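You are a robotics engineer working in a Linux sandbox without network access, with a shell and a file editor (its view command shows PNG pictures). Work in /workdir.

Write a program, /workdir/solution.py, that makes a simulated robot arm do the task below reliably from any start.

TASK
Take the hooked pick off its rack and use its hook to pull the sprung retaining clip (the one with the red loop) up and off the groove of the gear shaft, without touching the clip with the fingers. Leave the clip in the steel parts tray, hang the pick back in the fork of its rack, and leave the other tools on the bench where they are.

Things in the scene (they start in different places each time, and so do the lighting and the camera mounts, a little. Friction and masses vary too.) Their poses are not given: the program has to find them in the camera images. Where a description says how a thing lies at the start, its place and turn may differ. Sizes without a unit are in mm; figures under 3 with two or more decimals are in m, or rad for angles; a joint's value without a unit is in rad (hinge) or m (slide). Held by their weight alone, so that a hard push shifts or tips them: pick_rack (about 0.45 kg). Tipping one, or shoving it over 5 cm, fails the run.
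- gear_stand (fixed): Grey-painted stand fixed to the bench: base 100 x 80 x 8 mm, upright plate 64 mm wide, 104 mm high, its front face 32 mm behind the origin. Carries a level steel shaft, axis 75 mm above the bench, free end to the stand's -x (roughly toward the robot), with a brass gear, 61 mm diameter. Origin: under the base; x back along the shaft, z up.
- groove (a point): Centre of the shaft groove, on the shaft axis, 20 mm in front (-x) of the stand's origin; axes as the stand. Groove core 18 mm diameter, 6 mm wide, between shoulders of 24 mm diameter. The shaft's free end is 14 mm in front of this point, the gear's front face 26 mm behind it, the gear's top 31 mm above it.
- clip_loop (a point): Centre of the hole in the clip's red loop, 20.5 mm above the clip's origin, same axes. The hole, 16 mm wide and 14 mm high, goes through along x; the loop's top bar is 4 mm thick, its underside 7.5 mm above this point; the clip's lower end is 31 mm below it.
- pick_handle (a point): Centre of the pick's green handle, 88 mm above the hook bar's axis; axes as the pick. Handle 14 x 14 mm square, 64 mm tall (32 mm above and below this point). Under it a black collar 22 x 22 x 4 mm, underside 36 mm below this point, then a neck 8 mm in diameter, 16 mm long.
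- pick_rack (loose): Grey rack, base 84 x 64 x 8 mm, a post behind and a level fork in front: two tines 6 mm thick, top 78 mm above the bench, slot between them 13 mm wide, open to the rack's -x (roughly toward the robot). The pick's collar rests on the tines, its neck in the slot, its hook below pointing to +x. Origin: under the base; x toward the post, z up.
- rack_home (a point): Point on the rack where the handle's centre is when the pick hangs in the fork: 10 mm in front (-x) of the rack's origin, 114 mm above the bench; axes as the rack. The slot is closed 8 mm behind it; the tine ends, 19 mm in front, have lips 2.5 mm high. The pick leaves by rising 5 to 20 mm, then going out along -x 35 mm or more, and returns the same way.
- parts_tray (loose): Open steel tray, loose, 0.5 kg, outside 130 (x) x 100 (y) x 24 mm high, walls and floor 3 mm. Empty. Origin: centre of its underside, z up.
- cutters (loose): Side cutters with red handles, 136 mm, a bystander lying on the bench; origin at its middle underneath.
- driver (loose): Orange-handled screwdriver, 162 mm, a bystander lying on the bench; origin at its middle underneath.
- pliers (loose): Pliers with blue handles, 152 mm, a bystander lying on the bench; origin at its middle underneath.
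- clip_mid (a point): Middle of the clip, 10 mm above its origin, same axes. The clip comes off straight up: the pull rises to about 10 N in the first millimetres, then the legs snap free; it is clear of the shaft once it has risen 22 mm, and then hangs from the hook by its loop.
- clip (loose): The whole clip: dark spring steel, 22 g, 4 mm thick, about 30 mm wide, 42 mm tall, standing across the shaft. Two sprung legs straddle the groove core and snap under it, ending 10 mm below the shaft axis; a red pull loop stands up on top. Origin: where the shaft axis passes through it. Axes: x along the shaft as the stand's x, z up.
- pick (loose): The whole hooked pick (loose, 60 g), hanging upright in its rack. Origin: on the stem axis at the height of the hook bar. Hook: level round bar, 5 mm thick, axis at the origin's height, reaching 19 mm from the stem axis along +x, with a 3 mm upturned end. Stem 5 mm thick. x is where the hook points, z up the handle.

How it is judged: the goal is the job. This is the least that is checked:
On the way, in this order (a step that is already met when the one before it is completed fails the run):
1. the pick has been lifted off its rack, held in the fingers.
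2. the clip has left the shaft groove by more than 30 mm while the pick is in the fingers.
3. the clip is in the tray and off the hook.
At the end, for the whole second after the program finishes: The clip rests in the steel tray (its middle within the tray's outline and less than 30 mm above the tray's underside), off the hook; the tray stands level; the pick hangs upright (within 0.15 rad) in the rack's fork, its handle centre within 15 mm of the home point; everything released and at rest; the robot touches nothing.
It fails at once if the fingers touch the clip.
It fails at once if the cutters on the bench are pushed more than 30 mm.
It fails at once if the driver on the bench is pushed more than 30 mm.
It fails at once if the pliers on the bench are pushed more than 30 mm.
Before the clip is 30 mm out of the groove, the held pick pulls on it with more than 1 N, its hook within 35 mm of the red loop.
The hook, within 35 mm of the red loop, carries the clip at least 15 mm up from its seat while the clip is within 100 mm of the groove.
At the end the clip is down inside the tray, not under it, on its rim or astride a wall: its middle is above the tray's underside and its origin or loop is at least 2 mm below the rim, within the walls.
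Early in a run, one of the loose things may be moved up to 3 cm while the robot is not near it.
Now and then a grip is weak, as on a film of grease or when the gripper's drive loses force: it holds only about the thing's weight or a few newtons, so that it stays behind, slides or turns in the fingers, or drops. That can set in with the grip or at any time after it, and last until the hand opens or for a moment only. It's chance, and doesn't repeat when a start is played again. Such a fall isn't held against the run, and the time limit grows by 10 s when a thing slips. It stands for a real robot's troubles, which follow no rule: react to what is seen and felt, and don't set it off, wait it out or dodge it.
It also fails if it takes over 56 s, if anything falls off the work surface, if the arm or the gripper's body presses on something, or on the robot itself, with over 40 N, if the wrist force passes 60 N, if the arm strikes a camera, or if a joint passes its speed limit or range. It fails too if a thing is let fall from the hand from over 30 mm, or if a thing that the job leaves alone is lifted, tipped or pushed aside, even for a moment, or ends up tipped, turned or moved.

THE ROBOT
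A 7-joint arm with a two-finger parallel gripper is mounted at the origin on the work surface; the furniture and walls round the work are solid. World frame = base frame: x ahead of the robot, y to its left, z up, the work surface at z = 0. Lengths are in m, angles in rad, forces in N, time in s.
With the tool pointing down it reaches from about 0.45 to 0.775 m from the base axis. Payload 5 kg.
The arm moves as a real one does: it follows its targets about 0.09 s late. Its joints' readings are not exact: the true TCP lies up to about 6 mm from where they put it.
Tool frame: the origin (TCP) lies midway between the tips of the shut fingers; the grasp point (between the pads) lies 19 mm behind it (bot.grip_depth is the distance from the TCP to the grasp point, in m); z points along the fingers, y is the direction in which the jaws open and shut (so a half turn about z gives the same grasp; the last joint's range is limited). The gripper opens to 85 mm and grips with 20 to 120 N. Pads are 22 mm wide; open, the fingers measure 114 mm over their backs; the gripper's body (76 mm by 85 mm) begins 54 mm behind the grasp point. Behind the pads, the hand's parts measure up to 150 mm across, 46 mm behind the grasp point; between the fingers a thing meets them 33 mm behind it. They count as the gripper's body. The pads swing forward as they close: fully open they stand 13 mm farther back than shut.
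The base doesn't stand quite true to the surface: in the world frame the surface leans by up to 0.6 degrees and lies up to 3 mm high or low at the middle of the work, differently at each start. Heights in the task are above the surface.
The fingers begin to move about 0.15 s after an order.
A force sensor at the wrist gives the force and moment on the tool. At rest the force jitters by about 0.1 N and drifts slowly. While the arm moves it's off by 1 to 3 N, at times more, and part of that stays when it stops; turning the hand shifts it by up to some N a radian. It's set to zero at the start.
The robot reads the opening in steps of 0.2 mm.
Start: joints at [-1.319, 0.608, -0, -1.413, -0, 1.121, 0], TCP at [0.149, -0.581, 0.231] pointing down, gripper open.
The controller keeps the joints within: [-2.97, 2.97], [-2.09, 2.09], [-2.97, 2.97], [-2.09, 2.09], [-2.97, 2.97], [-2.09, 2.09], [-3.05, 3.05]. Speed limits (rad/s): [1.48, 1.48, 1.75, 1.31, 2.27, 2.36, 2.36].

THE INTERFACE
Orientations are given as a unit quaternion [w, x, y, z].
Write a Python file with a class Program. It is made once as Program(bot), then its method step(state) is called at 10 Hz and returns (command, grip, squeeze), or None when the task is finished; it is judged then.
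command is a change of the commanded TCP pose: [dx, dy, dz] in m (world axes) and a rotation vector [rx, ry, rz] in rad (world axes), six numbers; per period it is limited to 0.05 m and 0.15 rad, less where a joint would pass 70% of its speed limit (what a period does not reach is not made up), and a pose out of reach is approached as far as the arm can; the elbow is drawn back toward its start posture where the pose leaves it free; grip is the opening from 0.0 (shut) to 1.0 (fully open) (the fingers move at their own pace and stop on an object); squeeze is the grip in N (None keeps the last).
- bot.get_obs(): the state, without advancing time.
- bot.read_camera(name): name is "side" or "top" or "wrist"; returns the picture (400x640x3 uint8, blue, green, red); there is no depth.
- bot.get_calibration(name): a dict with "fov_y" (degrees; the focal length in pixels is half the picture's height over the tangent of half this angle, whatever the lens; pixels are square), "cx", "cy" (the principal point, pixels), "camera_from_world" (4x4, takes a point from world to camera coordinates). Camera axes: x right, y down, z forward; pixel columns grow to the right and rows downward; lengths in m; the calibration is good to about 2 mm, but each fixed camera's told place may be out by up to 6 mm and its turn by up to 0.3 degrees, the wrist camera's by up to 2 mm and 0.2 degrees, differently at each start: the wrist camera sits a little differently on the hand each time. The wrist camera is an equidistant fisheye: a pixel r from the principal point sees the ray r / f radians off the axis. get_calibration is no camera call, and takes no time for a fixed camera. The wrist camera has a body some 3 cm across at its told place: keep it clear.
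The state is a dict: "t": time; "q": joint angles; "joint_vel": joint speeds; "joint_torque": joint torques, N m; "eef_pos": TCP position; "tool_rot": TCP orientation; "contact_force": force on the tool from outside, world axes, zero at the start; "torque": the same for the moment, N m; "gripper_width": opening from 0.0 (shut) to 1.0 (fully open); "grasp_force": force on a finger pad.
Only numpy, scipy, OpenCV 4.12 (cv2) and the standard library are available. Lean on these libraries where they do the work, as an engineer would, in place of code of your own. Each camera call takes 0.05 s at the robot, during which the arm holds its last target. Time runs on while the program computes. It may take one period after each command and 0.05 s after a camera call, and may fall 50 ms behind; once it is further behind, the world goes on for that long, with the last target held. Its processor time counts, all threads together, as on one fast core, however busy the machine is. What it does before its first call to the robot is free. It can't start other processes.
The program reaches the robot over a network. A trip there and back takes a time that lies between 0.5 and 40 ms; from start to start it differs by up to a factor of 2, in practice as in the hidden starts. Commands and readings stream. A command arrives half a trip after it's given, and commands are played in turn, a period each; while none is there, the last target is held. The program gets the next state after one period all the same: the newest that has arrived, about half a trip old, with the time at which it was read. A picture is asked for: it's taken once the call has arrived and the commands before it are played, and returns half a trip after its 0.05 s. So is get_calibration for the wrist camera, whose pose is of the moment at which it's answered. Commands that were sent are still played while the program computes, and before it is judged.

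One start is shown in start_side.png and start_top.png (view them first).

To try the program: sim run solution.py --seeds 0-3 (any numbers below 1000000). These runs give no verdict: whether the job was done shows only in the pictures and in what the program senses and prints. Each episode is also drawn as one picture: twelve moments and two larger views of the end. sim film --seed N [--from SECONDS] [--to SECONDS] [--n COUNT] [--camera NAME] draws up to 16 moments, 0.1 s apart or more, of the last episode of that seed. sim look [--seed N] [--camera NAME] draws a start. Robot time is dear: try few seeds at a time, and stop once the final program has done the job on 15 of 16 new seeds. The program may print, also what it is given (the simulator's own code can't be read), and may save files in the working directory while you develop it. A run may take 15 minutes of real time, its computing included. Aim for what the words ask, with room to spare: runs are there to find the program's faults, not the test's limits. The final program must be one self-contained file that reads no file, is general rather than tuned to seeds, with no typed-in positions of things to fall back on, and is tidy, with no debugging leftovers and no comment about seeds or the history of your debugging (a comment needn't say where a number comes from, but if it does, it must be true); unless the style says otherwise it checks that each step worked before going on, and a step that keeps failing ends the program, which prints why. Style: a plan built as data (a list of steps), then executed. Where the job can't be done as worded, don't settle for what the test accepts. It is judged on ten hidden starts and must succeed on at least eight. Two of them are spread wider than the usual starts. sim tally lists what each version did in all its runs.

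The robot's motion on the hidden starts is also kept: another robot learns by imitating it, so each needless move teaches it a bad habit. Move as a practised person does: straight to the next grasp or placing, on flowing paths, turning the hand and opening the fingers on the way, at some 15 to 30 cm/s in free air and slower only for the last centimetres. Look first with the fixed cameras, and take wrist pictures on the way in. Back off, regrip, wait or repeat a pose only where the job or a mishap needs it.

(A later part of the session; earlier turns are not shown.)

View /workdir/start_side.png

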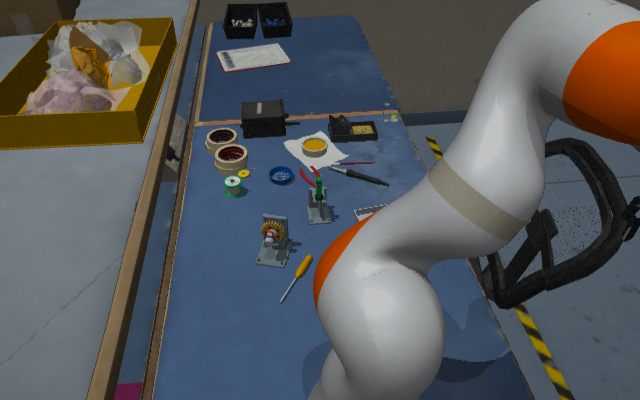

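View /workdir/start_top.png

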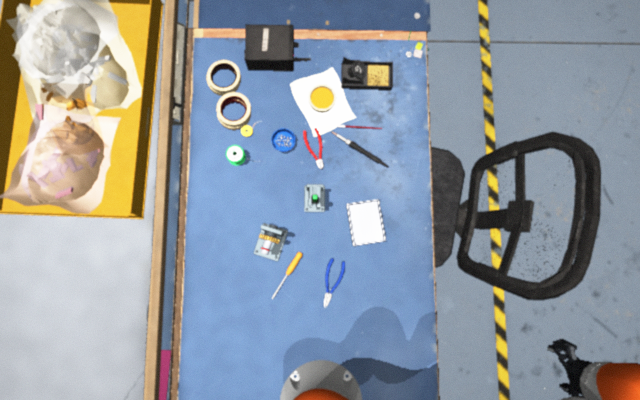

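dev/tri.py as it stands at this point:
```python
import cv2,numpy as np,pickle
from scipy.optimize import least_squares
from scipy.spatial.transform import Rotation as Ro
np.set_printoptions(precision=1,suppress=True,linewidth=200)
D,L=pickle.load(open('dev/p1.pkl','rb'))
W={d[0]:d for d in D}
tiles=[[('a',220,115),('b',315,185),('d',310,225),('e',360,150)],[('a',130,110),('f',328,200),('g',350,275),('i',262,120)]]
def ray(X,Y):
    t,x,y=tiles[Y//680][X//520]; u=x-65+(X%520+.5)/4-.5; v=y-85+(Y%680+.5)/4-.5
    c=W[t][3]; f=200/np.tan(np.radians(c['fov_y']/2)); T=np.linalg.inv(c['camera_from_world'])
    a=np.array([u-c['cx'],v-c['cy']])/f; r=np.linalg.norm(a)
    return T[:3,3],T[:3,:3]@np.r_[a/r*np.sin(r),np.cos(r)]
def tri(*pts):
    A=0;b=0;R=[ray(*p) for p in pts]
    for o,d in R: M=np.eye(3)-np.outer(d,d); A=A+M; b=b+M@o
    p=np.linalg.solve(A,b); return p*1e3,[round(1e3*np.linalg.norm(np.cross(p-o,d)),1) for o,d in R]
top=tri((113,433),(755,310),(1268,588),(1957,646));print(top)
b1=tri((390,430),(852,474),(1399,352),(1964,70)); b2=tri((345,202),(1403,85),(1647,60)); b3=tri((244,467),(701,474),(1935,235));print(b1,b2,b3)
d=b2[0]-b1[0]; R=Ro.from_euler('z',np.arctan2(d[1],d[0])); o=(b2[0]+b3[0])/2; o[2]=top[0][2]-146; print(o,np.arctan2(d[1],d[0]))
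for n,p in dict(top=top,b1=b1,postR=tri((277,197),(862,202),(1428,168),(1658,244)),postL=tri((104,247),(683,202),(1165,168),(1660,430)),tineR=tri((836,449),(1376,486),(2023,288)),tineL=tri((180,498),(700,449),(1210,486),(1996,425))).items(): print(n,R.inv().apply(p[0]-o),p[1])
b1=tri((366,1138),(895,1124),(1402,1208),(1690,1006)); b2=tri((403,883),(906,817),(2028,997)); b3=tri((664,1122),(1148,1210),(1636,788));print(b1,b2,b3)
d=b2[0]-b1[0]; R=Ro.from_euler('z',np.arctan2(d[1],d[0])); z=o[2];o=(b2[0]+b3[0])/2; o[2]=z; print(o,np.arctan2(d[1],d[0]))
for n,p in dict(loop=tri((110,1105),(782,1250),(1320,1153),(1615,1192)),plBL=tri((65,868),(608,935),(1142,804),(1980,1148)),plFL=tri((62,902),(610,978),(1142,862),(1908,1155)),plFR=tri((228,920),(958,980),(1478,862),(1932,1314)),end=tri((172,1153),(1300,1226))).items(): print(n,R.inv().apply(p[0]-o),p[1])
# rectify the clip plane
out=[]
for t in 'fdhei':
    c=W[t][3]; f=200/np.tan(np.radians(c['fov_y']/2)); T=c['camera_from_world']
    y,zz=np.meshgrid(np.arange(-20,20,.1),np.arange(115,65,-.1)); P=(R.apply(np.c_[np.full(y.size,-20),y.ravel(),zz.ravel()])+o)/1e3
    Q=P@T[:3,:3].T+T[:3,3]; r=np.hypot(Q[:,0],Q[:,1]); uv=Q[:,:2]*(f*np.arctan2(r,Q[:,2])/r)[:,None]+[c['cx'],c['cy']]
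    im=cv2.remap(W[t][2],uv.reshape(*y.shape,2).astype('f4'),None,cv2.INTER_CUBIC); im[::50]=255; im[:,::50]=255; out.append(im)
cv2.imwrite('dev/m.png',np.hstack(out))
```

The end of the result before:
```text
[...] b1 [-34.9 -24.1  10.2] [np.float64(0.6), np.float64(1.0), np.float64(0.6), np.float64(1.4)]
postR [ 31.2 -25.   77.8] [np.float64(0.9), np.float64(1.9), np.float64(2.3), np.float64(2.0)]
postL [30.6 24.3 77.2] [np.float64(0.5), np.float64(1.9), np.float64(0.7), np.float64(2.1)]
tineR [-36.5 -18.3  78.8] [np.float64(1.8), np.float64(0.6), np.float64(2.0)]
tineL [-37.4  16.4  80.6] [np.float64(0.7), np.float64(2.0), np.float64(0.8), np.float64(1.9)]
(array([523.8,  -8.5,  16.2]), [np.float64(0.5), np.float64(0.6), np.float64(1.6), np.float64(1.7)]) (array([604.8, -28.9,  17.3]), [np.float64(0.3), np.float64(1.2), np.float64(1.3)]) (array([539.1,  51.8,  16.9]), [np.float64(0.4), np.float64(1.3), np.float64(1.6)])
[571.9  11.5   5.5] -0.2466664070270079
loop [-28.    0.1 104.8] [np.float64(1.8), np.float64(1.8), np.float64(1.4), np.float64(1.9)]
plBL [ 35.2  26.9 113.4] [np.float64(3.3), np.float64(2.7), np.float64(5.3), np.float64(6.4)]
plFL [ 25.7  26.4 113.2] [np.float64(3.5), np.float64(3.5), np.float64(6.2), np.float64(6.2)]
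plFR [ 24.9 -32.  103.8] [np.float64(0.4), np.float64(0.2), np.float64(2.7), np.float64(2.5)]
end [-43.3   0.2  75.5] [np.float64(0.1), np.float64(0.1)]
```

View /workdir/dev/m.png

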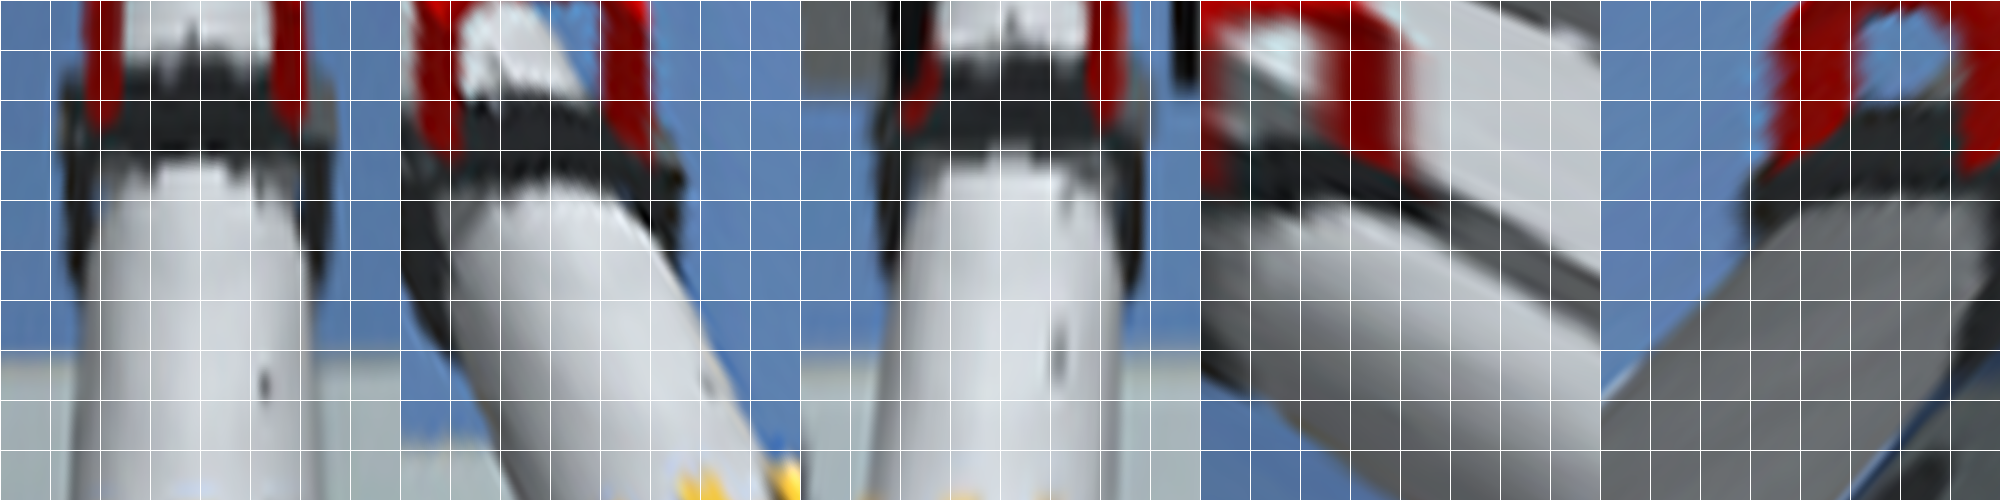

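```bash
cd /workdir; cat > dev/vis.py <<'E'
from collections import namedtuple
from itertools import product

import cv2
import numpy as np
from scipy.optimize import least_squares
from scipy.spatial.transform import Rotation

MM = 1e-3

# ---------------------------------------------------------------- poses


def pose(position=(0, 0, 0), rotvec=(0, 0, 0)):
    T = np.eye(4)
    T[:3, :3] = cv2.Rodrigues(np.array(rotvec, float))[0]
    T[:3, 3] = position
    return T


def shift(x=0, y=0, z=0):
    """A translation given in mm."""
    return pose(np.array([x, y, z]) * MM)


def apply(T, points):
    return np.asarray(points) @ T[:3, :3].T + T[:3, 3]


def rotvec_of(R):
    return Rotation.from_matrix(R[:3, :3]).as_rotvec()


def yaw_of(T):
    return np.arctan2(T[1, 0], T[0, 0])


def unit(v):
    return v / (np.linalg.norm(v, axis=-1, keepdims=True) + 1e-12)


inv = np.linalg.inv
norm = np.linalg.norm

# ---------------------------------------------------------------- shapes
# A part is the convex hull of its corners, grown by a radius. PLAIN parts only hide others.

BENCH, GREY, GREEN, RED, PLAIN = range(5)
Part = namedtuple("Part", "corners radius colour")


def box(x, y, z, colour, radius=1.5):
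    spans = [(low + radius, high - radius) for low, high in (x, y, z)]
    return Part(np.array(list(product(*spans))) * MM, radius * MM, colour)


def wire(points, radius, colour):
    return [Part(np.array(ends) * MM, radius * MM, colour) for ends in zip(points, points[1:])]


def disc(x, radius, colour):
    """A cylinder on the gear shaft's axis."""
    turn = np.linspace(0, 2 * np.pi, 16, endpoint=False)
    ring = [(end, radius * np.cos(a), 75 + radius * np.sin(a)) for end in x for a in turn]
    return Part(np.array(ring) * MM, 0, colour)

#MODELS

# ---------------------------------------------------------------- vision


class View:
    """A picture, split into colour channels that shadows hardly change, and its camera."""

    def __init__(self, image, calibration, camera_from_world, fisheye):
        self.T, self.fisheye = camera_from_world, fisheye
        self.size = np.array(image.shape[1::-1])
        self.focal = image.shape[0] / 2 / np.tan(np.radians(calibration["fov_y"]) / 2)
        self.centre = np.array([calibration["cx"], calibration["cy"]])
        b, g, r = cv2.split(image.astype(np.float32))
        self.light = light = cv2.max(cv2.max(b, g), r)
        greenness = g - 0.42 * b - 0.58 * r          # about zero for both grey and the bench
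        self.channel = {GREY: np.minimum(r - b, 8), GREEN: greenness, RED: -greenness}
        self.mask = {GREY: b - r < 0.2 * light + 3,  # all that is not bench blue
                     GREEN: g - cv2.max(b, r) > 0.3 * light + 5,
                     RED: r - cv2.max(b, g) > 0.42 * light + 5}
        self.brass = (g - b > 0.3 * light + 5) & (r > g)

    def project(self, points):
        """Pixels of points in camera coordinates."""
        if not self.fisheye:
            return self.centre + self.focal * points[:, :2] / points[:, 2:]
        off_axis = np.hypot(points[:, 0], points[:, 1]) + 1e-12
        scale = self.focal * np.arctan2(off_axis, points[:, 2]) / off_axis
        return self.centre + points[:, :2] * scale[:, None]

    def pixel(self, point):
        return self.project(apply(self.T, [point]))[0]

    def point(self, pixel, height):
        """Where the pixel's ray is at the given height."""
        xy = (np.asarray(pixel) - self.centre) / self.focal
        ray = np.r_[unit(xy) * np.sin(norm(xy)), np.cos(norm(xy))] if self.fisheye else np.r_[xy, 1]
        camera = inv(self.T)
        ray = camera[:3, :3] @ ray
        return camera[:3, 3] + ray * (height - camera[2, 3]) / ray[2]


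def draw(model, T, view):
    """The model's colour labels as the view would show them, far parts first."""
    labels = np.zeros(view.light.shape, np.uint8)
    placed = [(apply(view.T @ T, part.corners), part) for part in model]
    turn = np.linspace(0, 2 * np.pi, 8, endpoint=False)
    ring = np.c_[np.cos(turn), np.sin(turn)]
    for corners, part in sorted(placed, key=lambda item: -norm(item[0].mean(0))):
        grown = ring * part.radius * view.focal / norm(corners.mean(0))
        pixels = (view.project(corners)[:, None] + grown).reshape(-1, 2)
        cv2.fillConvexPoly(labels, cv2.convexHull(np.int32(pixels * 16)), part.colour, shift=4)
    return labels


def sample(picture, pixels, interpolation=cv2.INTER_NEAREST):
    picture = picture.view(np.uint8) if picture.dtype == bool else picture
    return cv2.remap(picture, np.float32(pixels), None, interpolation, borderMode=cv2.BORDER_REPLICATE)


def outline(model, T, view):
    """Model points on the visible colour borders, their pixels, outward normals and colours."""
    to_camera = view.T @ T
    points, normals, colours = [], [], []
    for part in model:
        corners = apply(to_camera, part.corners)
        if part.colour == PLAIN or corners[:, 2].min() < 0.01:
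            continue
        hull = cv2.convexHull(np.float32(corners[:, :2] / corners[:, 2:]), returnPoints=False).ravel()
        a, b = corners[hull], corners[np.roll(hull, -1)]
        outward = unit(np.cross(b, a))
        counts = (norm(unit(a) - unit(b), axis=1) * view.focal / 2.5 + 0.5).astype(int)
        edge = np.repeat(np.arange(len(a)), counts)
        along = (np.arange(len(edge)) - (np.cumsum(counts) - counts)[edge] + 0.5) / counts[edge]
        points.append(a[edge] + along[:, None] * (b - a)[edge] + part.radius * outward[edge])
        normals.append(outward[edge])
        colours += [part.colour] * len(edge)
    if not colours:
        return np.zeros((0, 3)), np.zeros((0, 2)), np.zeros((0, 2)), np.zeros(0, int)
    points, normals, colours = np.vstack(points), np.vstack(normals), np.array(colours)
    pixels = view.project(points)
    normals = unit(view.project(points + 1e-4 * normals) - pixels)
    across = pixels[:, None] + np.array([-1.5, 2, 3.5])[:, None] * normals[:, None]
    labels = sample(draw(model, T, view), across)
    beyond = np.where((colours == GREY)[:, None], labels[:, 1:] == BENCH, labels[:, 1:] != colours[:, None])
    seen = (labels[:, 0] == colours) & beyond.all(1) & ((pixels > 3) & (pixels < view.size - 4)).all(1)
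    return apply(inv(to_camera), points[seen]), pixels[seen], normals[seen], colours[seen]


def match_edges(model, T, view, reach):
    """Pairs outline points with the nearest border of their colour within reach pixels."""
    points, pixels, normals, colours = outline(model, T, view)
    steps = np.arange(-reach - 2, reach + 2.1, 0.5)
    offsets = np.full(len(points), np.nan)
    for colour in set(colours):
        rows = np.flatnonzero(colours == colour)
        across = pixels[rows, None] + steps[:, None] * normals[rows, None]
        inside = sample(view.mask[colour], across) > 0
        level = sample(view.channel[colour], across, cv2.INTER_LINEAR)
        lit = sample(view.light, across) > FINGER_LIGHT
        border = inside[:, :-8] & inside[:, 4:-4] & ~inside[:, 5:-3] & ~inside[:, 8:]
        border &= lit[:, :-8] & lit[:, 8:]
        nearest = np.where(border, abs(steps[4:-4]), np.inf).argmin(1)
        ramp = np.take_along_axis(level, nearest[:, None] + np.arange(9), 1)
        ramp = np.clip((ramp - ramp[:, -1:]) / np.maximum(ramp[:, :1] - ramp[:, -1:], 1), -0.2, 1.2)
        offsets[rows] = np.where(border.any(1), steps[nearest] + np.trapezoid(ramp, dx=0.5), np.nan)
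    found = np.isfinite(offsets)
    return points[found], (pixels + offsets[:, None] * normals)[found], normals[found], len(points)


FINGER_LIGHT = 38

def fit(model, guess, views, spread, reaches=(6, 3, 2)):
    """Refines a pose; spread is how far each of its six coordinates is expected to be from the guess.

    Returns the pose and the share of the outline that lies on borders in the pictures.
    """
    x, share = np.zeros(6), 0.0
    for reach in reaches:
        T = guess @ pose(*np.split(x * spread, 2))
        matches = [match_edges(model, T, view, reach) for view in views]
        if sum(len(match[0]) for match in matches) < 8:
            return guess, 0.0

        def misfit(x):
            T = guess @ pose(x[:3] * spread[:3], x[3:] * spread[3:])
            return np.concatenate([((view.project(apply(view.T @ T, points)) - pixels) * normals).sum(1)
                                   for view, (points, pixels, normals, _) in zip(views, matches)])

        for _ in range(2):
            error = misfit(x)
            weight = 1 / np.hypot(1, error / max(0.4, 1.5 * np.median(abs(error))))
            x = least_squares(lambda x: np.r_[weight * misfit(x), x], x, method="lm", ftol=0.02).x
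        share = (abs(misfit(x)) < 1).sum() / sum(match[3] for match in matches)
    return guess @ pose(*np.split(x * spread, 2)), share
E
cat > dev/dims.py <<'E'
import sys; sys.path.insert(0,'dev')
from vis import *
import pickle,time
np.set_printoptions(precision=2,suppress=True,linewidth=200)
D,L=pickle.load(open('dev/p1.pkl','rb'))
D=[d for d in D if d[1]=='wrist']
V=[View(d[2],d[3],d[3]['camera_from_world'],True) for d in D]
P0=dict(rb=8,p0=32,p1=40,pw=25,ph=78,fw=17.5,sb=8,s1=44,sh=104,lw=10,lc=6,lz=102,rr=1.5,sr=2,hr=2)
def models(p):
    g=lambda k:p[k]
    rack=[box((g('rb')-42,g('rb')+42),(-32,32),(0,8),GREY,g('rr')),box((g('p0'),g('p1')),(-g('pw'),g('pw')),(6,g('ph')),GREY,g('rr')),box((-29,34),(-g('fw'),g('fw')),(72,78),GREY,1),
      box((-21,1),(-11,11),(78,82),PLAIN,.5),box((-17,-3),(-7,7),(82,146),GREEN,g('hr'))]
    stand=[box((g('sb')-50,g('sb')+50),(-40,40),(0,8),GREY,g('sr')),box((32,g('s1')),(-32,32),(4,g('sh')),GREY,g('sr')),disc((6,18),31,PLAIN),disc((44,52),15,PLAIN),disc((-34,6),12,PLAIN)]+wire([(-20,-g('lw'),90),(-20,-g('lw'),g('lz')),(-20,-g('lc'),105),(-20,g('lc'),105),(-20,g('lw'),g('lz')),(-20,g('lw'),90)],2,RED)
    return rack,stand
Ts=[pose((.540,-.1117,.0055),(0,0,.158)),pose((.5642,.0135,.0055),(0,0,-.2467))]
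M=models(P0)
S=np.array([.02,.02,.02,.01,.01,.2])
tiles=[]
for m,T in zip(M,Ts):
    row=[]
    for d,v in zip(D,V):
        t=time.time();F,s=fit(m,T,[v],S);t=time.time()-t
        print(d[0],apply(F,[-.015,0,.1])*1e3,np.degrees(rotvec_of(F)),round(s,2),round(t,3))
        c=v.pixel(apply(F,[0,0,.06])); A=np.array([[2.5,0,200-2.5*c[0]],[0,2.5,200-2.5*c[1]]]); im=cv2.warpAffine(d[2],A,(400,400),flags=cv2.INTER_CUBIC)
        for p in outline(m,F,v)[1]: cv2.circle(im,np.int32(np.round(A@np.r_[p,1])),1,(255,0,255),-1)
        for p in match_edges(m,F,v,2)[1]: cv2.circle(im,np.int32(np.round(A@np.r_[p,1])),1,(0,255,255),-1)
        row.append(im)
    tiles+=[np.hstack(row[:5]),np.hstack(row[5:])]
cv2.imwrite('dev/m.png',np.vstack(tiles))
E
python3 dev/dims.py
```

View /workdir/dev/m.png

```text
a [ 525.2  -114.89  105.34] [ 0.47  0.78 10.01] 0.87 0.013
b [ 523.87 -115.07  104.12] [ 0.48  0.57 10.25] 0.84 0.012
c [ 525.01 -115.25  104.66] [0.35 0.78 9.75] 0.89 0.011
d [ 524.58 -115.4   104.79] [0.34 0.63 9.93] 0.88 0.011
e [ 526.1  -111.71  105.82] [-0.04  0.58 10.16] 0.77 0.01
f [ 522.89 -116.2   102.75] [0.6  0.33 9.7 ] 0.85 0.01
g [ 524.28 -116.19  100.23] [ 0.41  0.58 10.07] 0.57 0.009
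h [ 522.33 -116.3   102.41] [0.63 0.26 9.73] 0.86 0.009
i [ 524.51 -119.8   105.03] [ 0.31 -0.12 10.52] 0.6 0.01
j [ 521.55 -119.1   102.19] [0.37 0.23 9.92] 0.76 0.009
a [549.78  17.05 107.37] [  0.26   0.96 -13.91] 0.87 0.011
b [548.29  16.76 105.53] [  0.43   1.07 -13.8 ] 0.98 0.01
c [549.55  16.72 106.76] [  0.24   0.95 -14.02] 0.91 0.011
d [549.22  17.39 106.11] [  0.11   0.77 -14.  ] 0.98 0.011
e [550.65  20.68 107.48] [ -0.19   0.52 -13.78] 0.76 0.011
f [548.29  16.87 105.97] [  0.55   0.64 -14.15] 0.97 0.011
g [548.66  17.1  104.04] [  0.65   0.48 -14.17] 0.82 0.011
h [547.79  17.25 105.58] [  0.61   0.59 -14.34] 0.92 0.011
i [550.55  14.83 106.83] [  0.47   0.67 -14.45] 0.74 0.011
j [547.21  15.28 105.09] [  0.45   0.81 -14.29] 0.76 0.01
```

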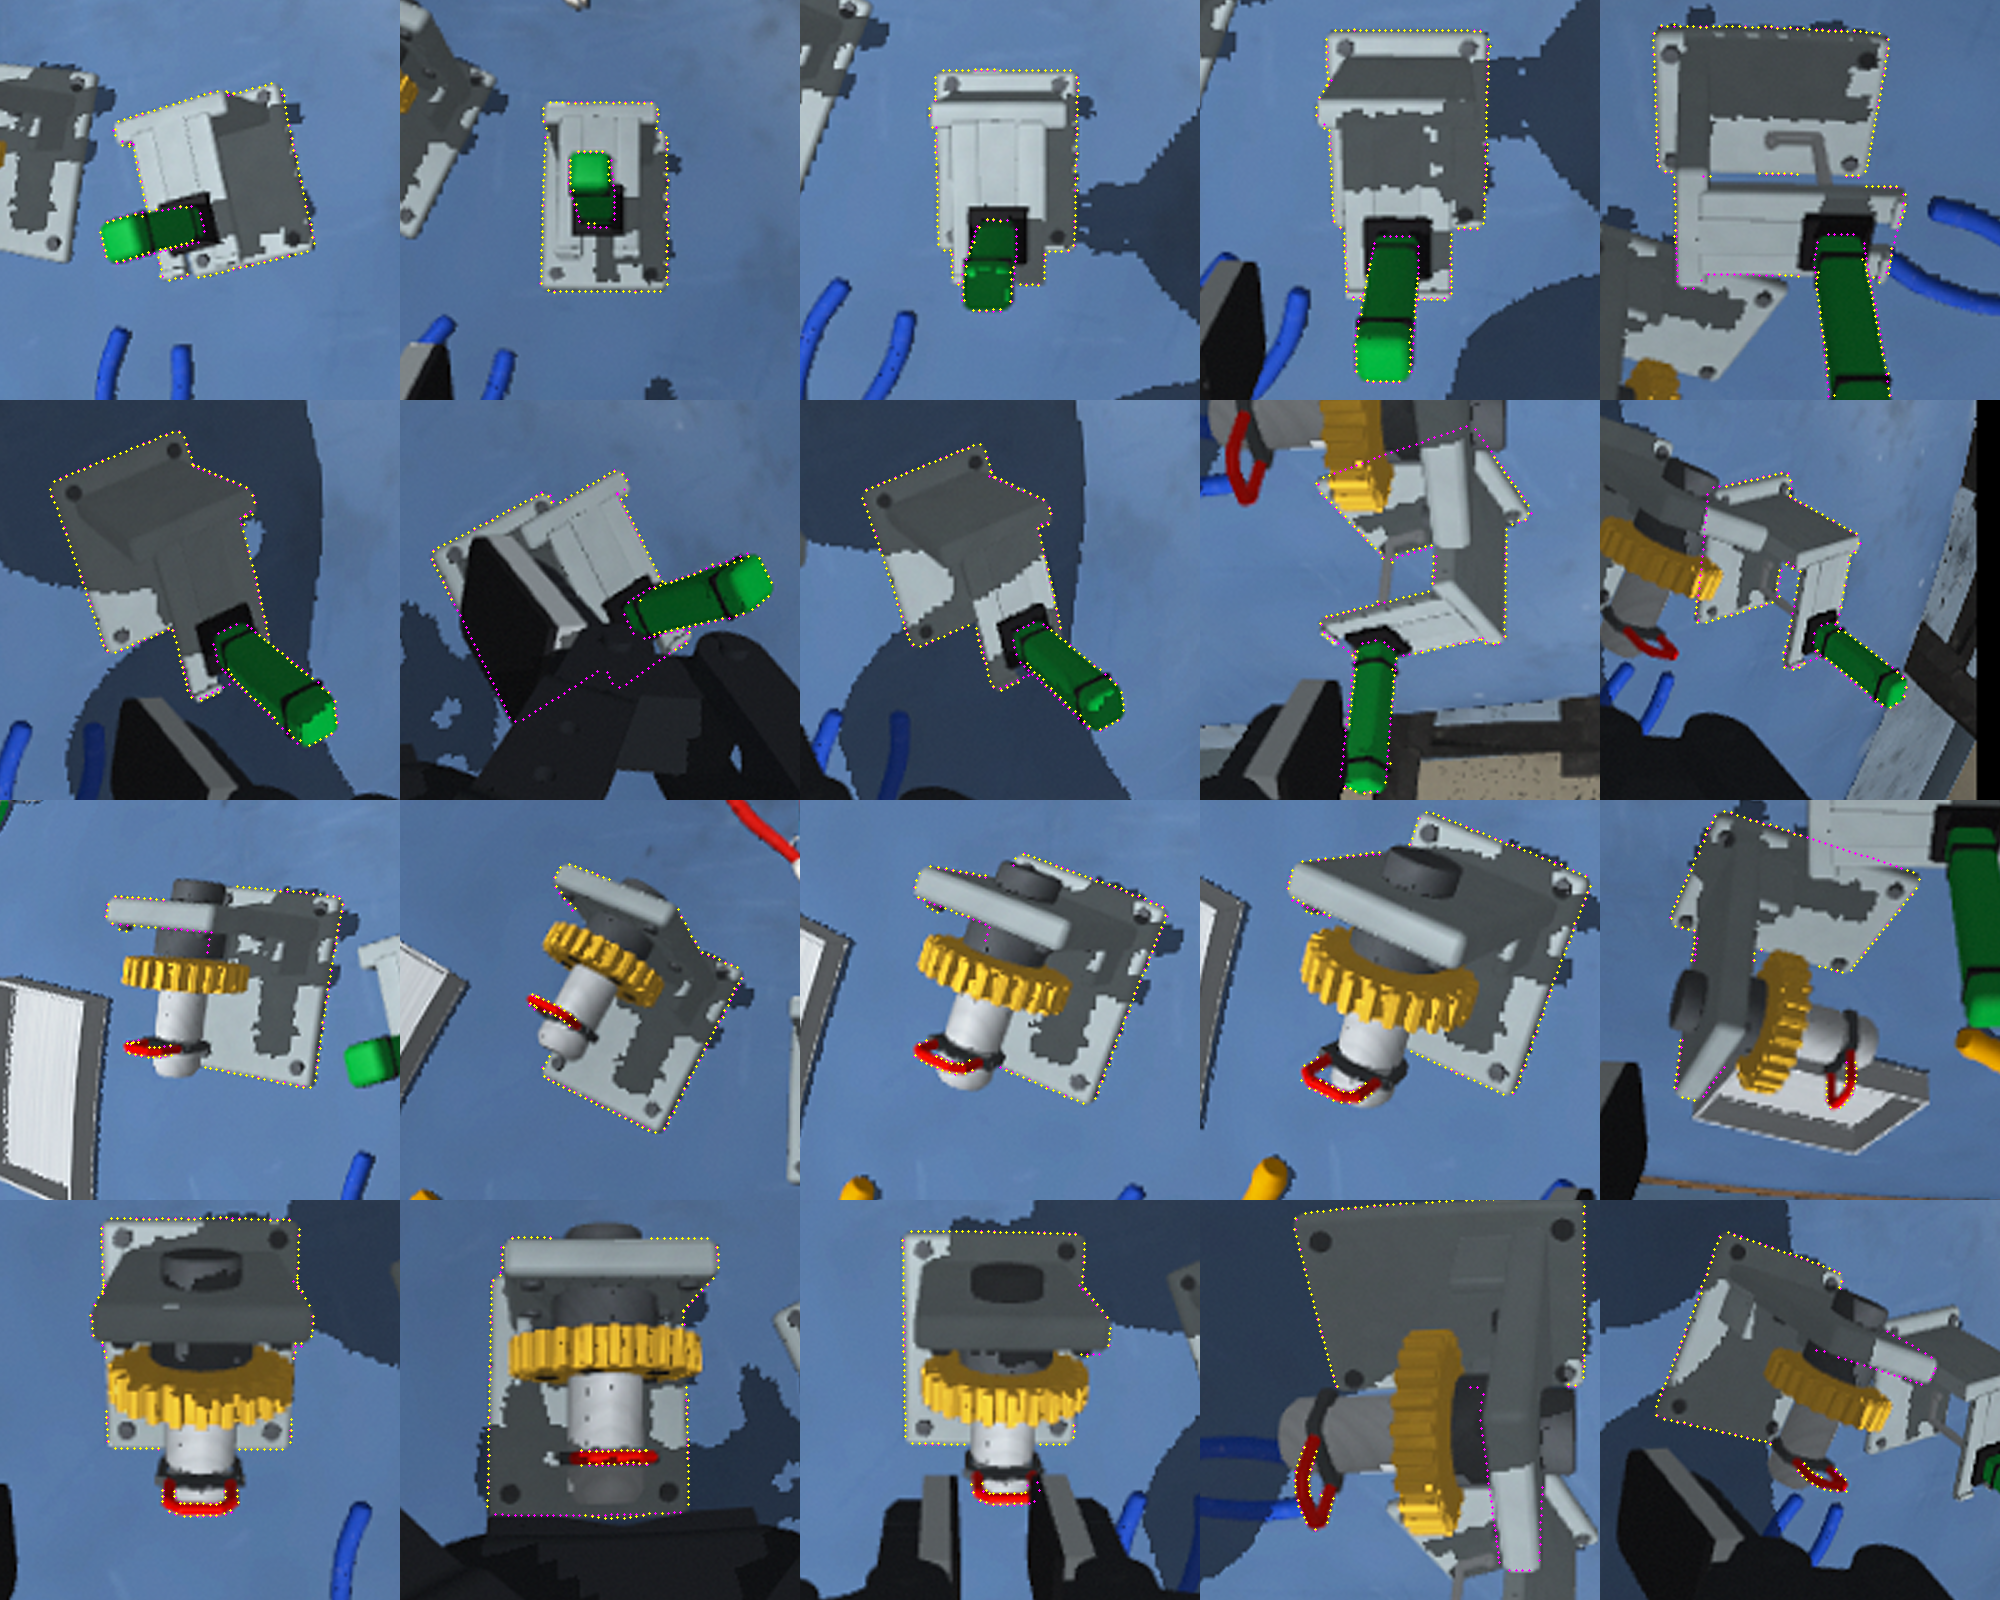

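```bash
cd /workdir; mkdir -p dev/top; (for s in $(seq 0 47); do f=$(sim look --seed $s --camera top | awk '{print $2}'); cp $f dev/top/$s.png; done) 
cat > dev/dims2.py <<'E'
exec(open('dev/dims.py').read().split('tiles=[]')[0])
use=[0,1,2,3,4,5,7,8]
F=[[fit(m,T,[V[i]],S)[0] for i in use] for m,T in zip(M,Ts)]
def cost(p,k):
    m=models(p)[k]; e=[]
    for i,T in zip(use,F[k]):
        v=V[i];T,_=fit(m,T,[v],S,(2,2)); P,px,n,_=match_edges(m,T,v,2); e.append(((v.project(apply(v.T@T,P))-px)*n).sum(1))
    e=np.concatenate(e); return np.sqrt(np.mean(np.minimum(e*e,.8)))
p=dict(P0)
for it in range(2):
  for n in p:
    k=int(n[0] in 'sl'); ds=np.array([-1,-.5,0,.5,1]); c=np.array([cost({**p,n:p[n]+d},k) for d in ds]); p[n]+=ds[c.argmin()]; print(n,p[n],c*100)
for s in (.98,.99,1,1.01,1.02):
    for v in V: v.focal*=s
    print(s,cost(p,0),cost(p,1))
    for v in V: v.focal/=s
E
python3 dev/dims2.py
python3 -c "
import cv2,numpy as np
I=[cv2.imread(f'dev/top/{i}.png')[110:320,170:460] for i in range(48)]
cv2.imwrite('dev/m.png',np.vstack([np.hstack(I[i:i+6]) for i in range(0,48,6)]))"
```

View /workdir/dev/m.png

```text
rb 7.5 [38.82 38.68 38.91 39.63 40.7 ]
p0 31.0 [37.53 38.2  38.68 38.78 38.61]
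p1 40.0 [41.34 39.36 37.53 37.79 39.53]
pw 25.5 [41.38 39.15 37.53 37.31 38.42]
ph 77.5 [37.18 37.15 37.31 37.72 38.09]
fw 18.0 [47.12 42.68 37.15 36.77 41.88]
sb 7.0 [27.55 27.92 29.01 31.04 32.91]
s1 44.0 [34.4  29.8  27.55 27.92 30.57]
sh 103.0 [27.16 27.44 27.55 27.97 29.61]
lw 10.0 [31.99 29.09 27.16 29.13 32.75]
lc 5.5 [27.1  27.03 27.16 27.2  27.32]
lz 101.5 [27.2  26.98 27.03 26.98 27.28]
rr 1.5 [37.97 36.8  36.77 37.99 39.1 ]
sr 3.0 [29.99 28.53 26.98 26.32 25.23]
hr 3.0 [42.22 39.28 36.77 34.15 33.28]
rb 8.0 [35.98 34.26 33.28 33.07 34.65]
p0 31.0 [33.14 33.1  33.07 33.95 34.36]
p1 40.0 [38.5  35.77 33.07 33.17 34.71]
pw 25.5 [36.72 34.22 33.07 33.97 33.99]
ph 77.5 [33.72 33.28 33.07 33.3  33.92]
fw 17.5 [38.08 33.   33.07 38.94 40.66]
sb 7.0 [25.43 25.48 25.23 26.52 28.8 ]
s1 44.0 [33.12 28.37 25.23 25.69 29.05]
sh 103.0 [26.81 26.02 25.23 25.27 25.54]
lw 10.0 [30.82 27.47 25.23 27.93 31.52]
lc 5.5 [25.86 25.41 25.23 25.37 25.7 ]
lz 101.0 [25.7  25.21 25.23 25.49 25.68]
rr 2.0 [35.82 34.31 33.   31.6  31.78]
sr 3.0 [27.2  26.11 25.21 25.98 26.46]
hr 3.5 [36.91 33.57 31.6  31.57 32.88]
0.98 0.3242918514893927 0.2646190551861704
0.99 0.31920454325738234 0.25978174128005566
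1 0.31565199303003033 0.25205563587741286
1.01 0.3155335150289637 0.25748918846520297
1.02 0.3181427743142627 0.2665011707041502
```

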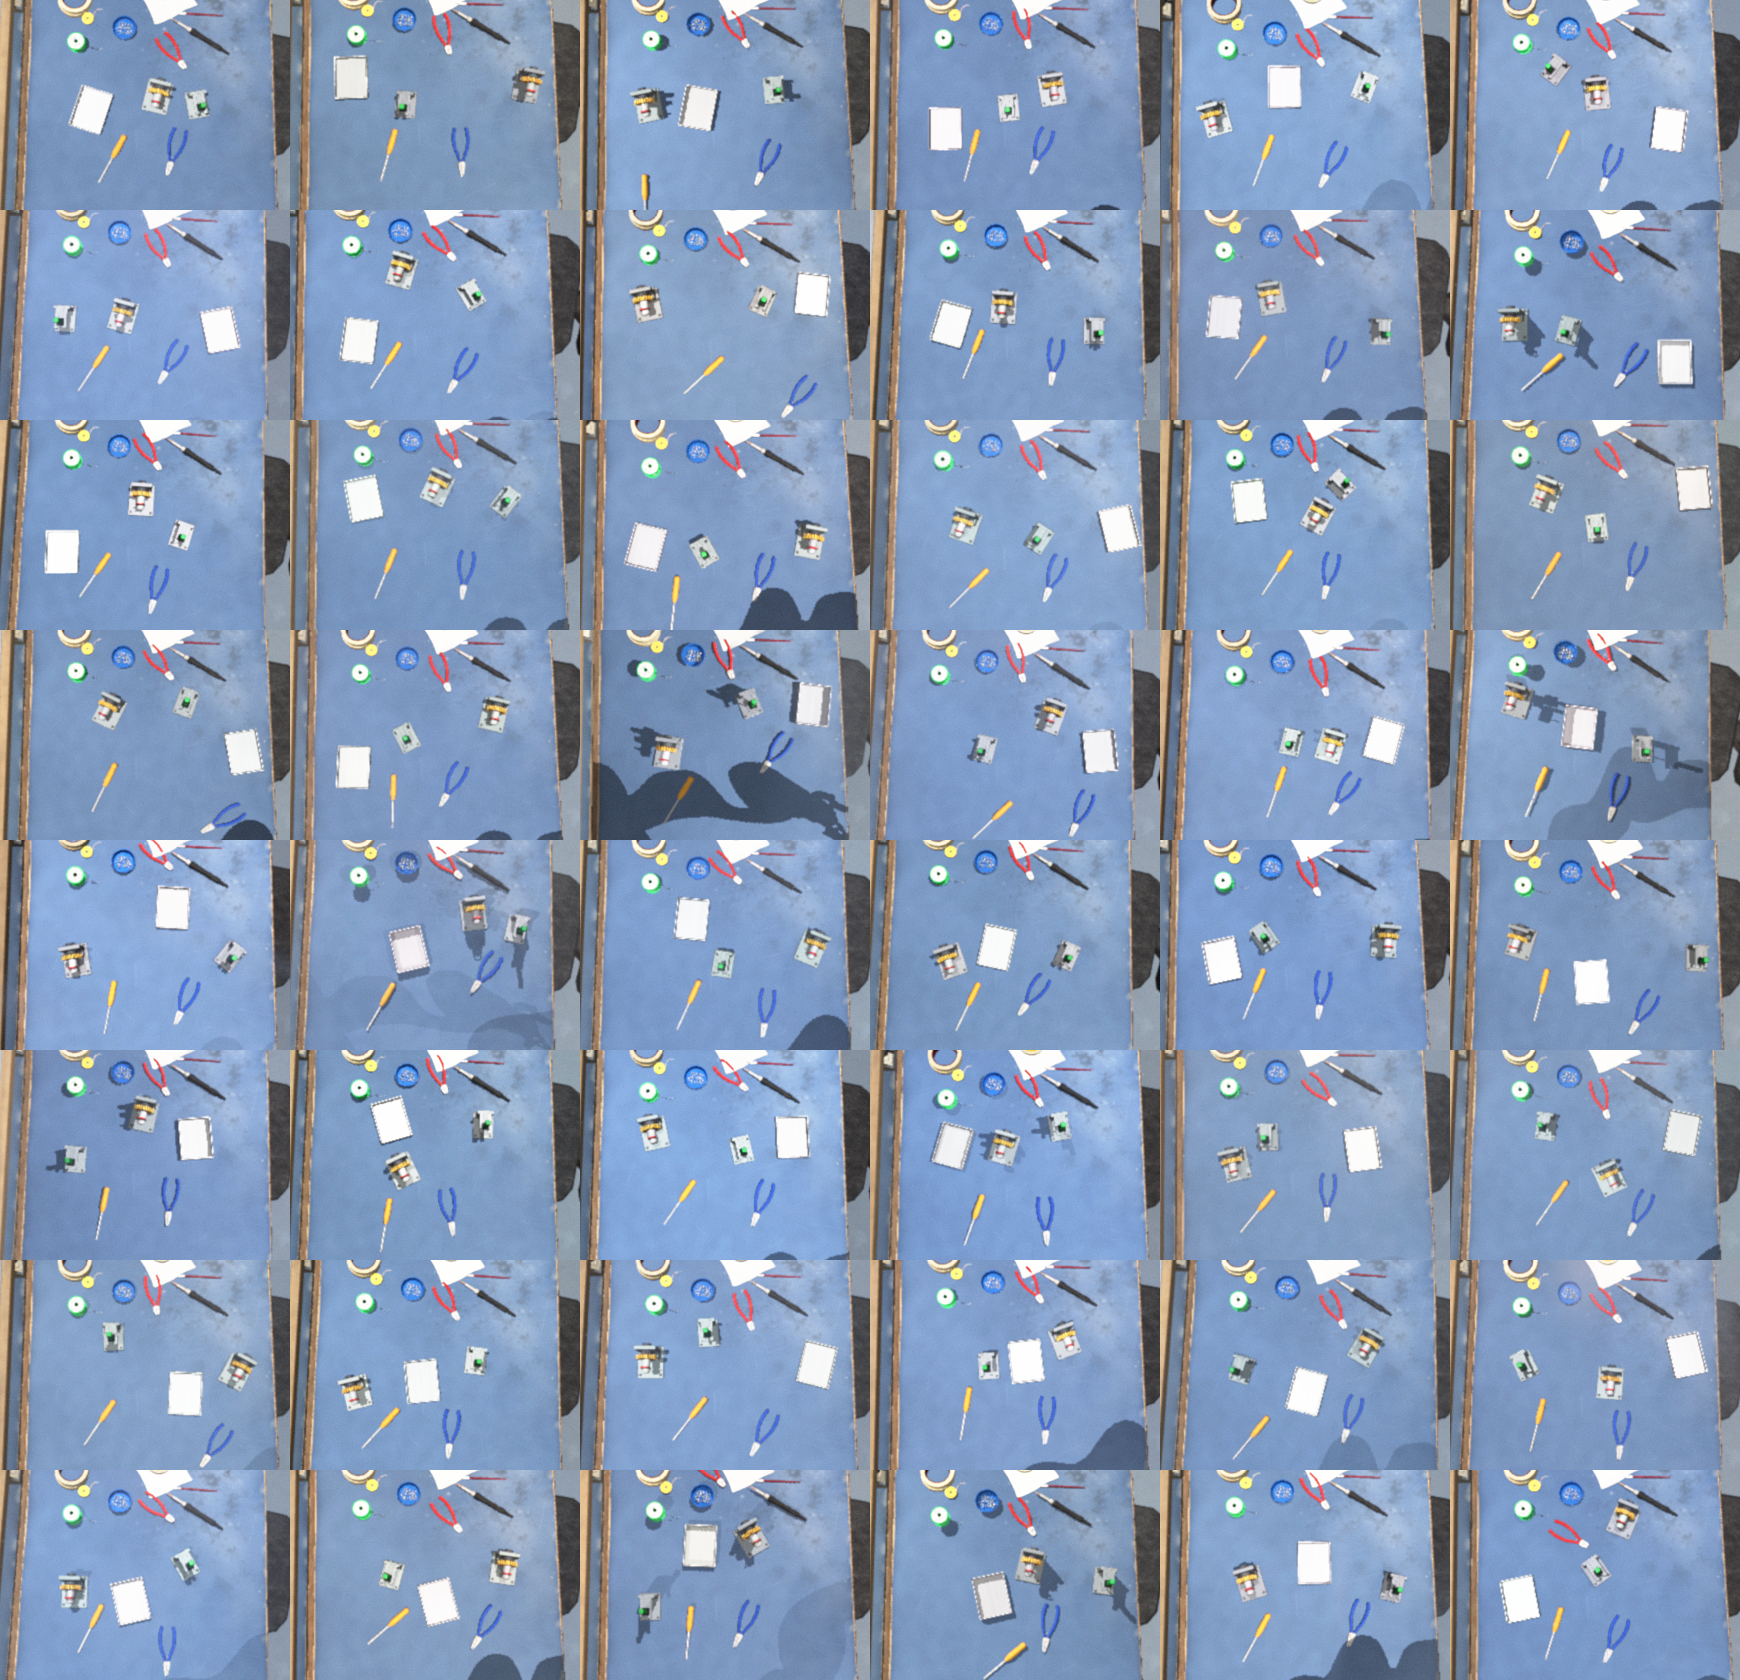

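```bash
cd /workdir; python3 - <<'E'
v=open('dev/vis.py').read()
v=v.replace('#MODELS','''
HANDLE = [box((-7, 7), (-7, 7), (56, 120), GREEN, 3)]
COLLAR = [box((-11, 11), (-11, 11), (52, 56), PLAIN, 0.5)]
PICK = HANDLE + COLLAR
HOME = shift(-10, 0, 26)             # the hanging pick, in the rack's frame
RACK = [box((-34, 50), (-32, 32), (0, 8), GREY, 2), box((31.5, 40), (-25.3, 25.3), (4, 78), GREY, 2),
        box((-2, 34), (-17.3, 17.3), (72, 78), GREY, 1),
        box((-29, 0), (6.5, 17.3), (72, 78), GREY, 1), box((-29, 0), (-17.3, -6.5), (72, 78), GREY, 1),
        box((-30, -26), (-18, 18), (72, 81), PLAIN, 0.5)]
FULL_RACK = RACK + [part._replace(corners=apply(HOME, part.corners)) for part in PICK]
HOLE = shift(-20, 0, 95.5)           # the seated loop's hole, in the stand's frame
LOOP = wire([(-20, -10, 90), (-20, -10, 101), (-20, -5.5, 105),
             (-20, 5.5, 105), (-20, 10, 101), (-20, 10, 90)], 2, RED)
STAND = [box((-42.5, 57.5), (-40, 40), (0, 8), GREY, 2.5), box((32, 44), (-32, 32), (2, 104), GREY, 3),
         disc((-34, 6), 12, PLAIN), disc((6, 18), 31, PLAIN), disc((18, 32), 18, PLAIN),
         disc((44, 52), 15, PLAIN)]
TRAY = [box((-65, 65), (-50, 50), (0, 24), GREY, 0.5)]
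''')
v=v.replace('FINGER_LIGHT = 38\n\n','')
v=v.replace('''vision


class View''','''vision

FINGER_LIGHT = 32                    # darker pixels may be the black fingers
REACH = (0.38, 0.85)                 # things are looked for between these distances from the base
WORK_AREA = np.array([(r * np.cos(a), r * np.sin(a), 0)
                      for r in np.linspace(*REACH, 20) for a in np.linspace(-0.5, 0.5, 25)])
ON_BENCH = np.array([0.02, 0.02, 0.0005, 0.001, 0.001, 0.3])   # spreads for fit()
UPRIGHT = np.array([0.02, 0.02, 0.01, 0.01, 0.01, 0.3])


class View''')
a=v.index("        greenness = g"); b=v.index("    def project")
v=v[:a]+'''        ahead = apply(self.T, WORK_AREA)
        bench = sample(image, self.project(ahead[ahead[:, 2] > 0])[None])[0].astype(float)
        bench = np.median(unit(bench[bench[:, 0] > 1.15 * bench[:, 2] + 5]), axis=0)
        blue_share = (bench[1] - bench[2]) / (bench[0] - bench[2])
        greenness = g - blue_share * b - (1 - blue_share) * r      # zero for both grey and the bench
        self.channel = {GREY: np.minimum(r - b, 12), GREEN: greenness, RED: -greenness}
        self.mask = {GREY: b - r < 0.52 * (1 - bench[2] / bench[0]) * light + 1,   # all but bench blue
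                     GREEN: g - cv2.max(b, r) > 0.22 * light + 5,
                     RED: r - cv2.max(b, g) - abs(g - b) > 0.22 * light + 5}
        self.brass = (g - b > 0.25 * light + 5) & (r > g)

'''+v[b:]
v+='''

def best_fit(model, guesses, view, spread, reaches):
    return max((fit(model, guess, [view], spread, reaches) for guess in guesses),
               key=lambda found: found[1], default=(None, 0.0))


def blobs(mask, least_area):
    _, _, stats, centres = cv2.connectedComponentsWithStats(np.uint8(mask))
    return centres[1:][stats[1:, cv2.CC_STAT_AREA] >= least_area]


def search(model, view, mask, anchor):
    """Finds a thing in an overview, where a blob of the mask shows its anchor point (mm)."""
    guesses = []
    for centre in blobs(mask, 3):
        spot = view.point(centre, anchor[2] * MM)
        if not (REACH[0] < norm(spot[:2]) < REACH[1] and abs(spot[1]) < 1.2 * spot[0]):
            continue
        turned = [pose(spot, (0, 0, yaw)) @ inv(shift(*anchor)) for yaw in np.radians(range(-80, 81, 16))]
        guesses += sorted(turned, key=lambda T: -len(match_edges(model, T, view, 2)[0]))[:2]
    return best_fit(model, guesses, view, ON_BENCH, (4, 2, 2))


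def survey(view):
    """The rack, the stand and the tray in the top view, each with its share of matching outline."""
    pixel = norm(view.point(view.centre, 0) - view.point(view.centre + (1, 0), 0))

    def square(side):
        return np.ones((int(side * MM / pixel) | 1,) * 2, np.uint8)

    def patches(mask, side):
        return cv2.morphologyEx(np.uint8(mask), cv2.MORPH_OPEN, square(side))

    grey = cv2.medianBlur(np.uint8(view.mask[GREY]), 3)
    by_gear = cv2.dilate(np.uint8(view.brass), square(80)) > 0
    return (search(FULL_RACK, view, view.mask[GREEN], (-10, 0, 130)),
            search(STAND + LOOP, view, view.mask[RED] & by_gear, (-20, 0, 103)),
            search(TRAY, view, cv2.distanceTransform(grey, cv2.DIST_L2, 5) * pixel > 45 * MM, (0, 0, 12)))
'''
v=v.replace('''    def patches(mask, side):
        return cv2.morphologyEx(np.uint8(mask), cv2.MORPH_OPEN, square(side))

''','')
open('dev/vis.py','w').write(v)
E
cat > dev/ttop.py <<'E'
import sys; sys.path[:0]=['dev','.']
exec(f'from {sys.argv[1]} import *')
import pickle,time,glob
cal=pickle.load(open('dev/p0.pkl','rb'))['top'][1]
I=[]
for i in range(len(glob.glob('dev/top/*'))):
    im=cv2.imread(f'dev/top/{i}.png'); t=time.time(); v=View(im,cal,cal['camera_from_world'],False); R=survey(v)
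    print(i,[(round(float(s),2),round(np.degrees(yaw_of(T))),round(float(norm(T[:2,3])),2)) if T is not None else None for T,s in R],round(time.time()-t,2))
    for m,(T,s) in zip((FULL_RACK,STAND+LOOP,TRAY),R):
        if T is not None:
            for p in outline(m,T,v)[1]: im[round(p[1]),round(p[0])]=(255,0,255)
    I.append(im[110:320,170:460])
cv2.imwrite('dev/m.png',np.vstack([np.hstack(I[i:i+6]) for i in range(0,48,6)]))
E
python3 dev/ttop.py vis
```

```text
0 [(0.91, 10, 0.56), (0.81, -13, 0.57), (1.0, -17, 0.58)] 0.13
1 [(1.0, -4, 0.56), (0.89, -11, 0.65), (0.98, 3, 0.71)] 0.19
2 [(0.96, 5, 0.6), (0.88, 12, 0.61), (1.0, -10, 0.56)] 0.13
3 [(0.98, 6, 0.54), (0.85, 9, 0.6), (1.0, 1, 0.55)] 0.13
4 [(0.89, -22, 0.61), (0.86, 16, 0.6), (1.0, 1, 0.62)] 0.1
5 [(0.94, -35, 0.68), (0.83, 6, 0.58), (1.0, -8, 0.51)] 0.12
6 [(0.89, -2, 0.61), (0.87, -16, 0.55), (1.0, 11, 0.53)] 0.1
7 [(0.88, 31, 0.61), (0.88, -17, 0.7), (1.0, -6, 0.55)] 0.1
8 [(0.98, -25, 0.59), (0.86, 12, 0.65), (1.0, -7, 0.65)] 0.11
9 [(0.96, -1, 0.53), (0.88, -3, 0.57), (1.0, -16, 0.58)] 0.09
10 [(0.98, -2, 0.53), (0.79, 10, 0.61), (1.0, -4, 0.62)] 0.12
11 [(0.88, -15, 0.51), (0.81, 1, 0.59), (0.95, 0, 0.45)] 0.12
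12 [(0.94, -18, 0.52), (0.78, -4, 0.63), (1.0, 0, 0.56)] 0.1
13 [(0.91, -38, 0.64), (0.85, -25, 0.66), (1.0, 12, 0.69)] 0.09
14 [(0.86, 30, 0.47), (0.82, -10, 0.53), (1.0, -14, 0.57)] 0.12
15 [(0.94, -33, 0.5), (0.84, -18, 0.58), (0.97, 12, 0.6)] 0.1
16 [(0.94, 43, 0.67), (0.9, -29, 0.57), (1.0, 7, 0.67)] 0.09
17 [(1.0, 8, 0.54), (0.95, -22, 0.67), (0.98, 5, 0.71)] 0.11
18 [(0.91, -20, 0.65), (0.88, -26, 0.64), (1.0, 9, 0.56)] 0.09
19 [(0.92, 28, 0.55), (0.89, -13, 0.62), (1.0, -1, 0.54)] 0.1
20 [(0.96, 21, 0.64), (0.86, -8, 0.54), (1.0, -7, 0.68)] 0.14
21 [(0.86, -14, 0.52), (0.84, -20, 0.6), (1.0, 5, 0.54)] 0.1
22 [(0.98, -12, 0.53), (0.82, -17, 0.51), (1.0, -16, 0.57)] 0.1
23 [(0.98, -2, 0.51), (0.9, -16, 0.72), (1.0, -7, 0.58)] 0.12
24 [(0.82, -39, 0.55), (0.87, 10, 0.56), (1.0, -3, 0.67)] 0.1
25 [(0.8, -12, 0.63), (0.89, 7, 0.64), (1.0, 14, 0.55)] 0.09
26 [(0.9, -9, 0.49), (0.83, -23, 0.57), (1.0, -5, 0.65)] 0.09
27 [(0.94, -24, 0.52), (0.89, 20, 0.55), (1.0, -12, 0.55)] 0.09
28 [(0.87, 37, 0.59), (0.85, -4, 0.59), (1.0, 13, 0.59)] 0.1
29 [(0.96, -3, 0.57), (0.92, -17, 0.62), (1.0, 4, 0.44)] 0.12
30 [(0.94, -2, 0.59), (0.91, -13, 0.67), (1.0, 4, 0.61)] 0.1
31 [(0.88, -2, 0.65), (0.88, 26, 0.52), (1.0, 16, 0.69)] 0.1
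32 [(0.96, 13, 0.56), (0.86, 12, 0.67), (1.0, 2, 0.63)] 0.12
33 [(0.92, 10, 0.64), (0.84, -16, 0.57), (1.0, -15, 0.63)] 0.12
34 [(0.96, 3, 0.62), (0.91, 14, 0.58), (1.0, 7, 0.58)] 0.1
35 [(0.87, -7, 0.67), (0.84, 25, 0.47), (1.0, -12, 0.66)] 0.09
36 [(0.84, 3, 0.65), (0.91, -28, 0.57), (1.0, -3, 0.47)] 0.1
37 [(0.96, -7, 0.56), (0.9, 14, 0.54), (1.0, 6, 0.51)] 0.09
38 [(0.85, 4, 0.65), (0.91, 0, 0.62), (1.0, -15, 0.6)] 0.1
39 [(0.96, 4, 0.56), (0.91, 21, 0.63), (1.0, 6, 0.56)] 0.09
40 [(0.83, -17, 0.59), (0.87, -30, 0.61), (1.0, -15, 0.47)] 0.1
41 [(0.83, 26, 0.61), (0.81, -5, 0.49), (1.0, 12, 0.63)] 0.09
42 [(0.83, 29, 0.58), (0.81, -1, 0.56), (1.0, 13, 0.48)] 0.09
43 [(0.9, -14, 0.58), (0.81, -8, 0.59), (1.0, 15, 0.47)] 0.14
44 [(0.95, 2, 0.53), (0.81, 31, 0.66), (1.0, -2, 0.65)] 0.1
45 [(0.96, -8, 0.57), (0.8, -13, 0.57), (1.0, 12, 0.5)] 0.12
46 [(0.98, -15, 0.55), (0.81, 17, 0.56), (1.0, 1, 0.59)] 0.12
47 [(0.96, 35, 0.56), (0.85, -23, 0.72), (1.0, 12, 0.55)] 0.09
```

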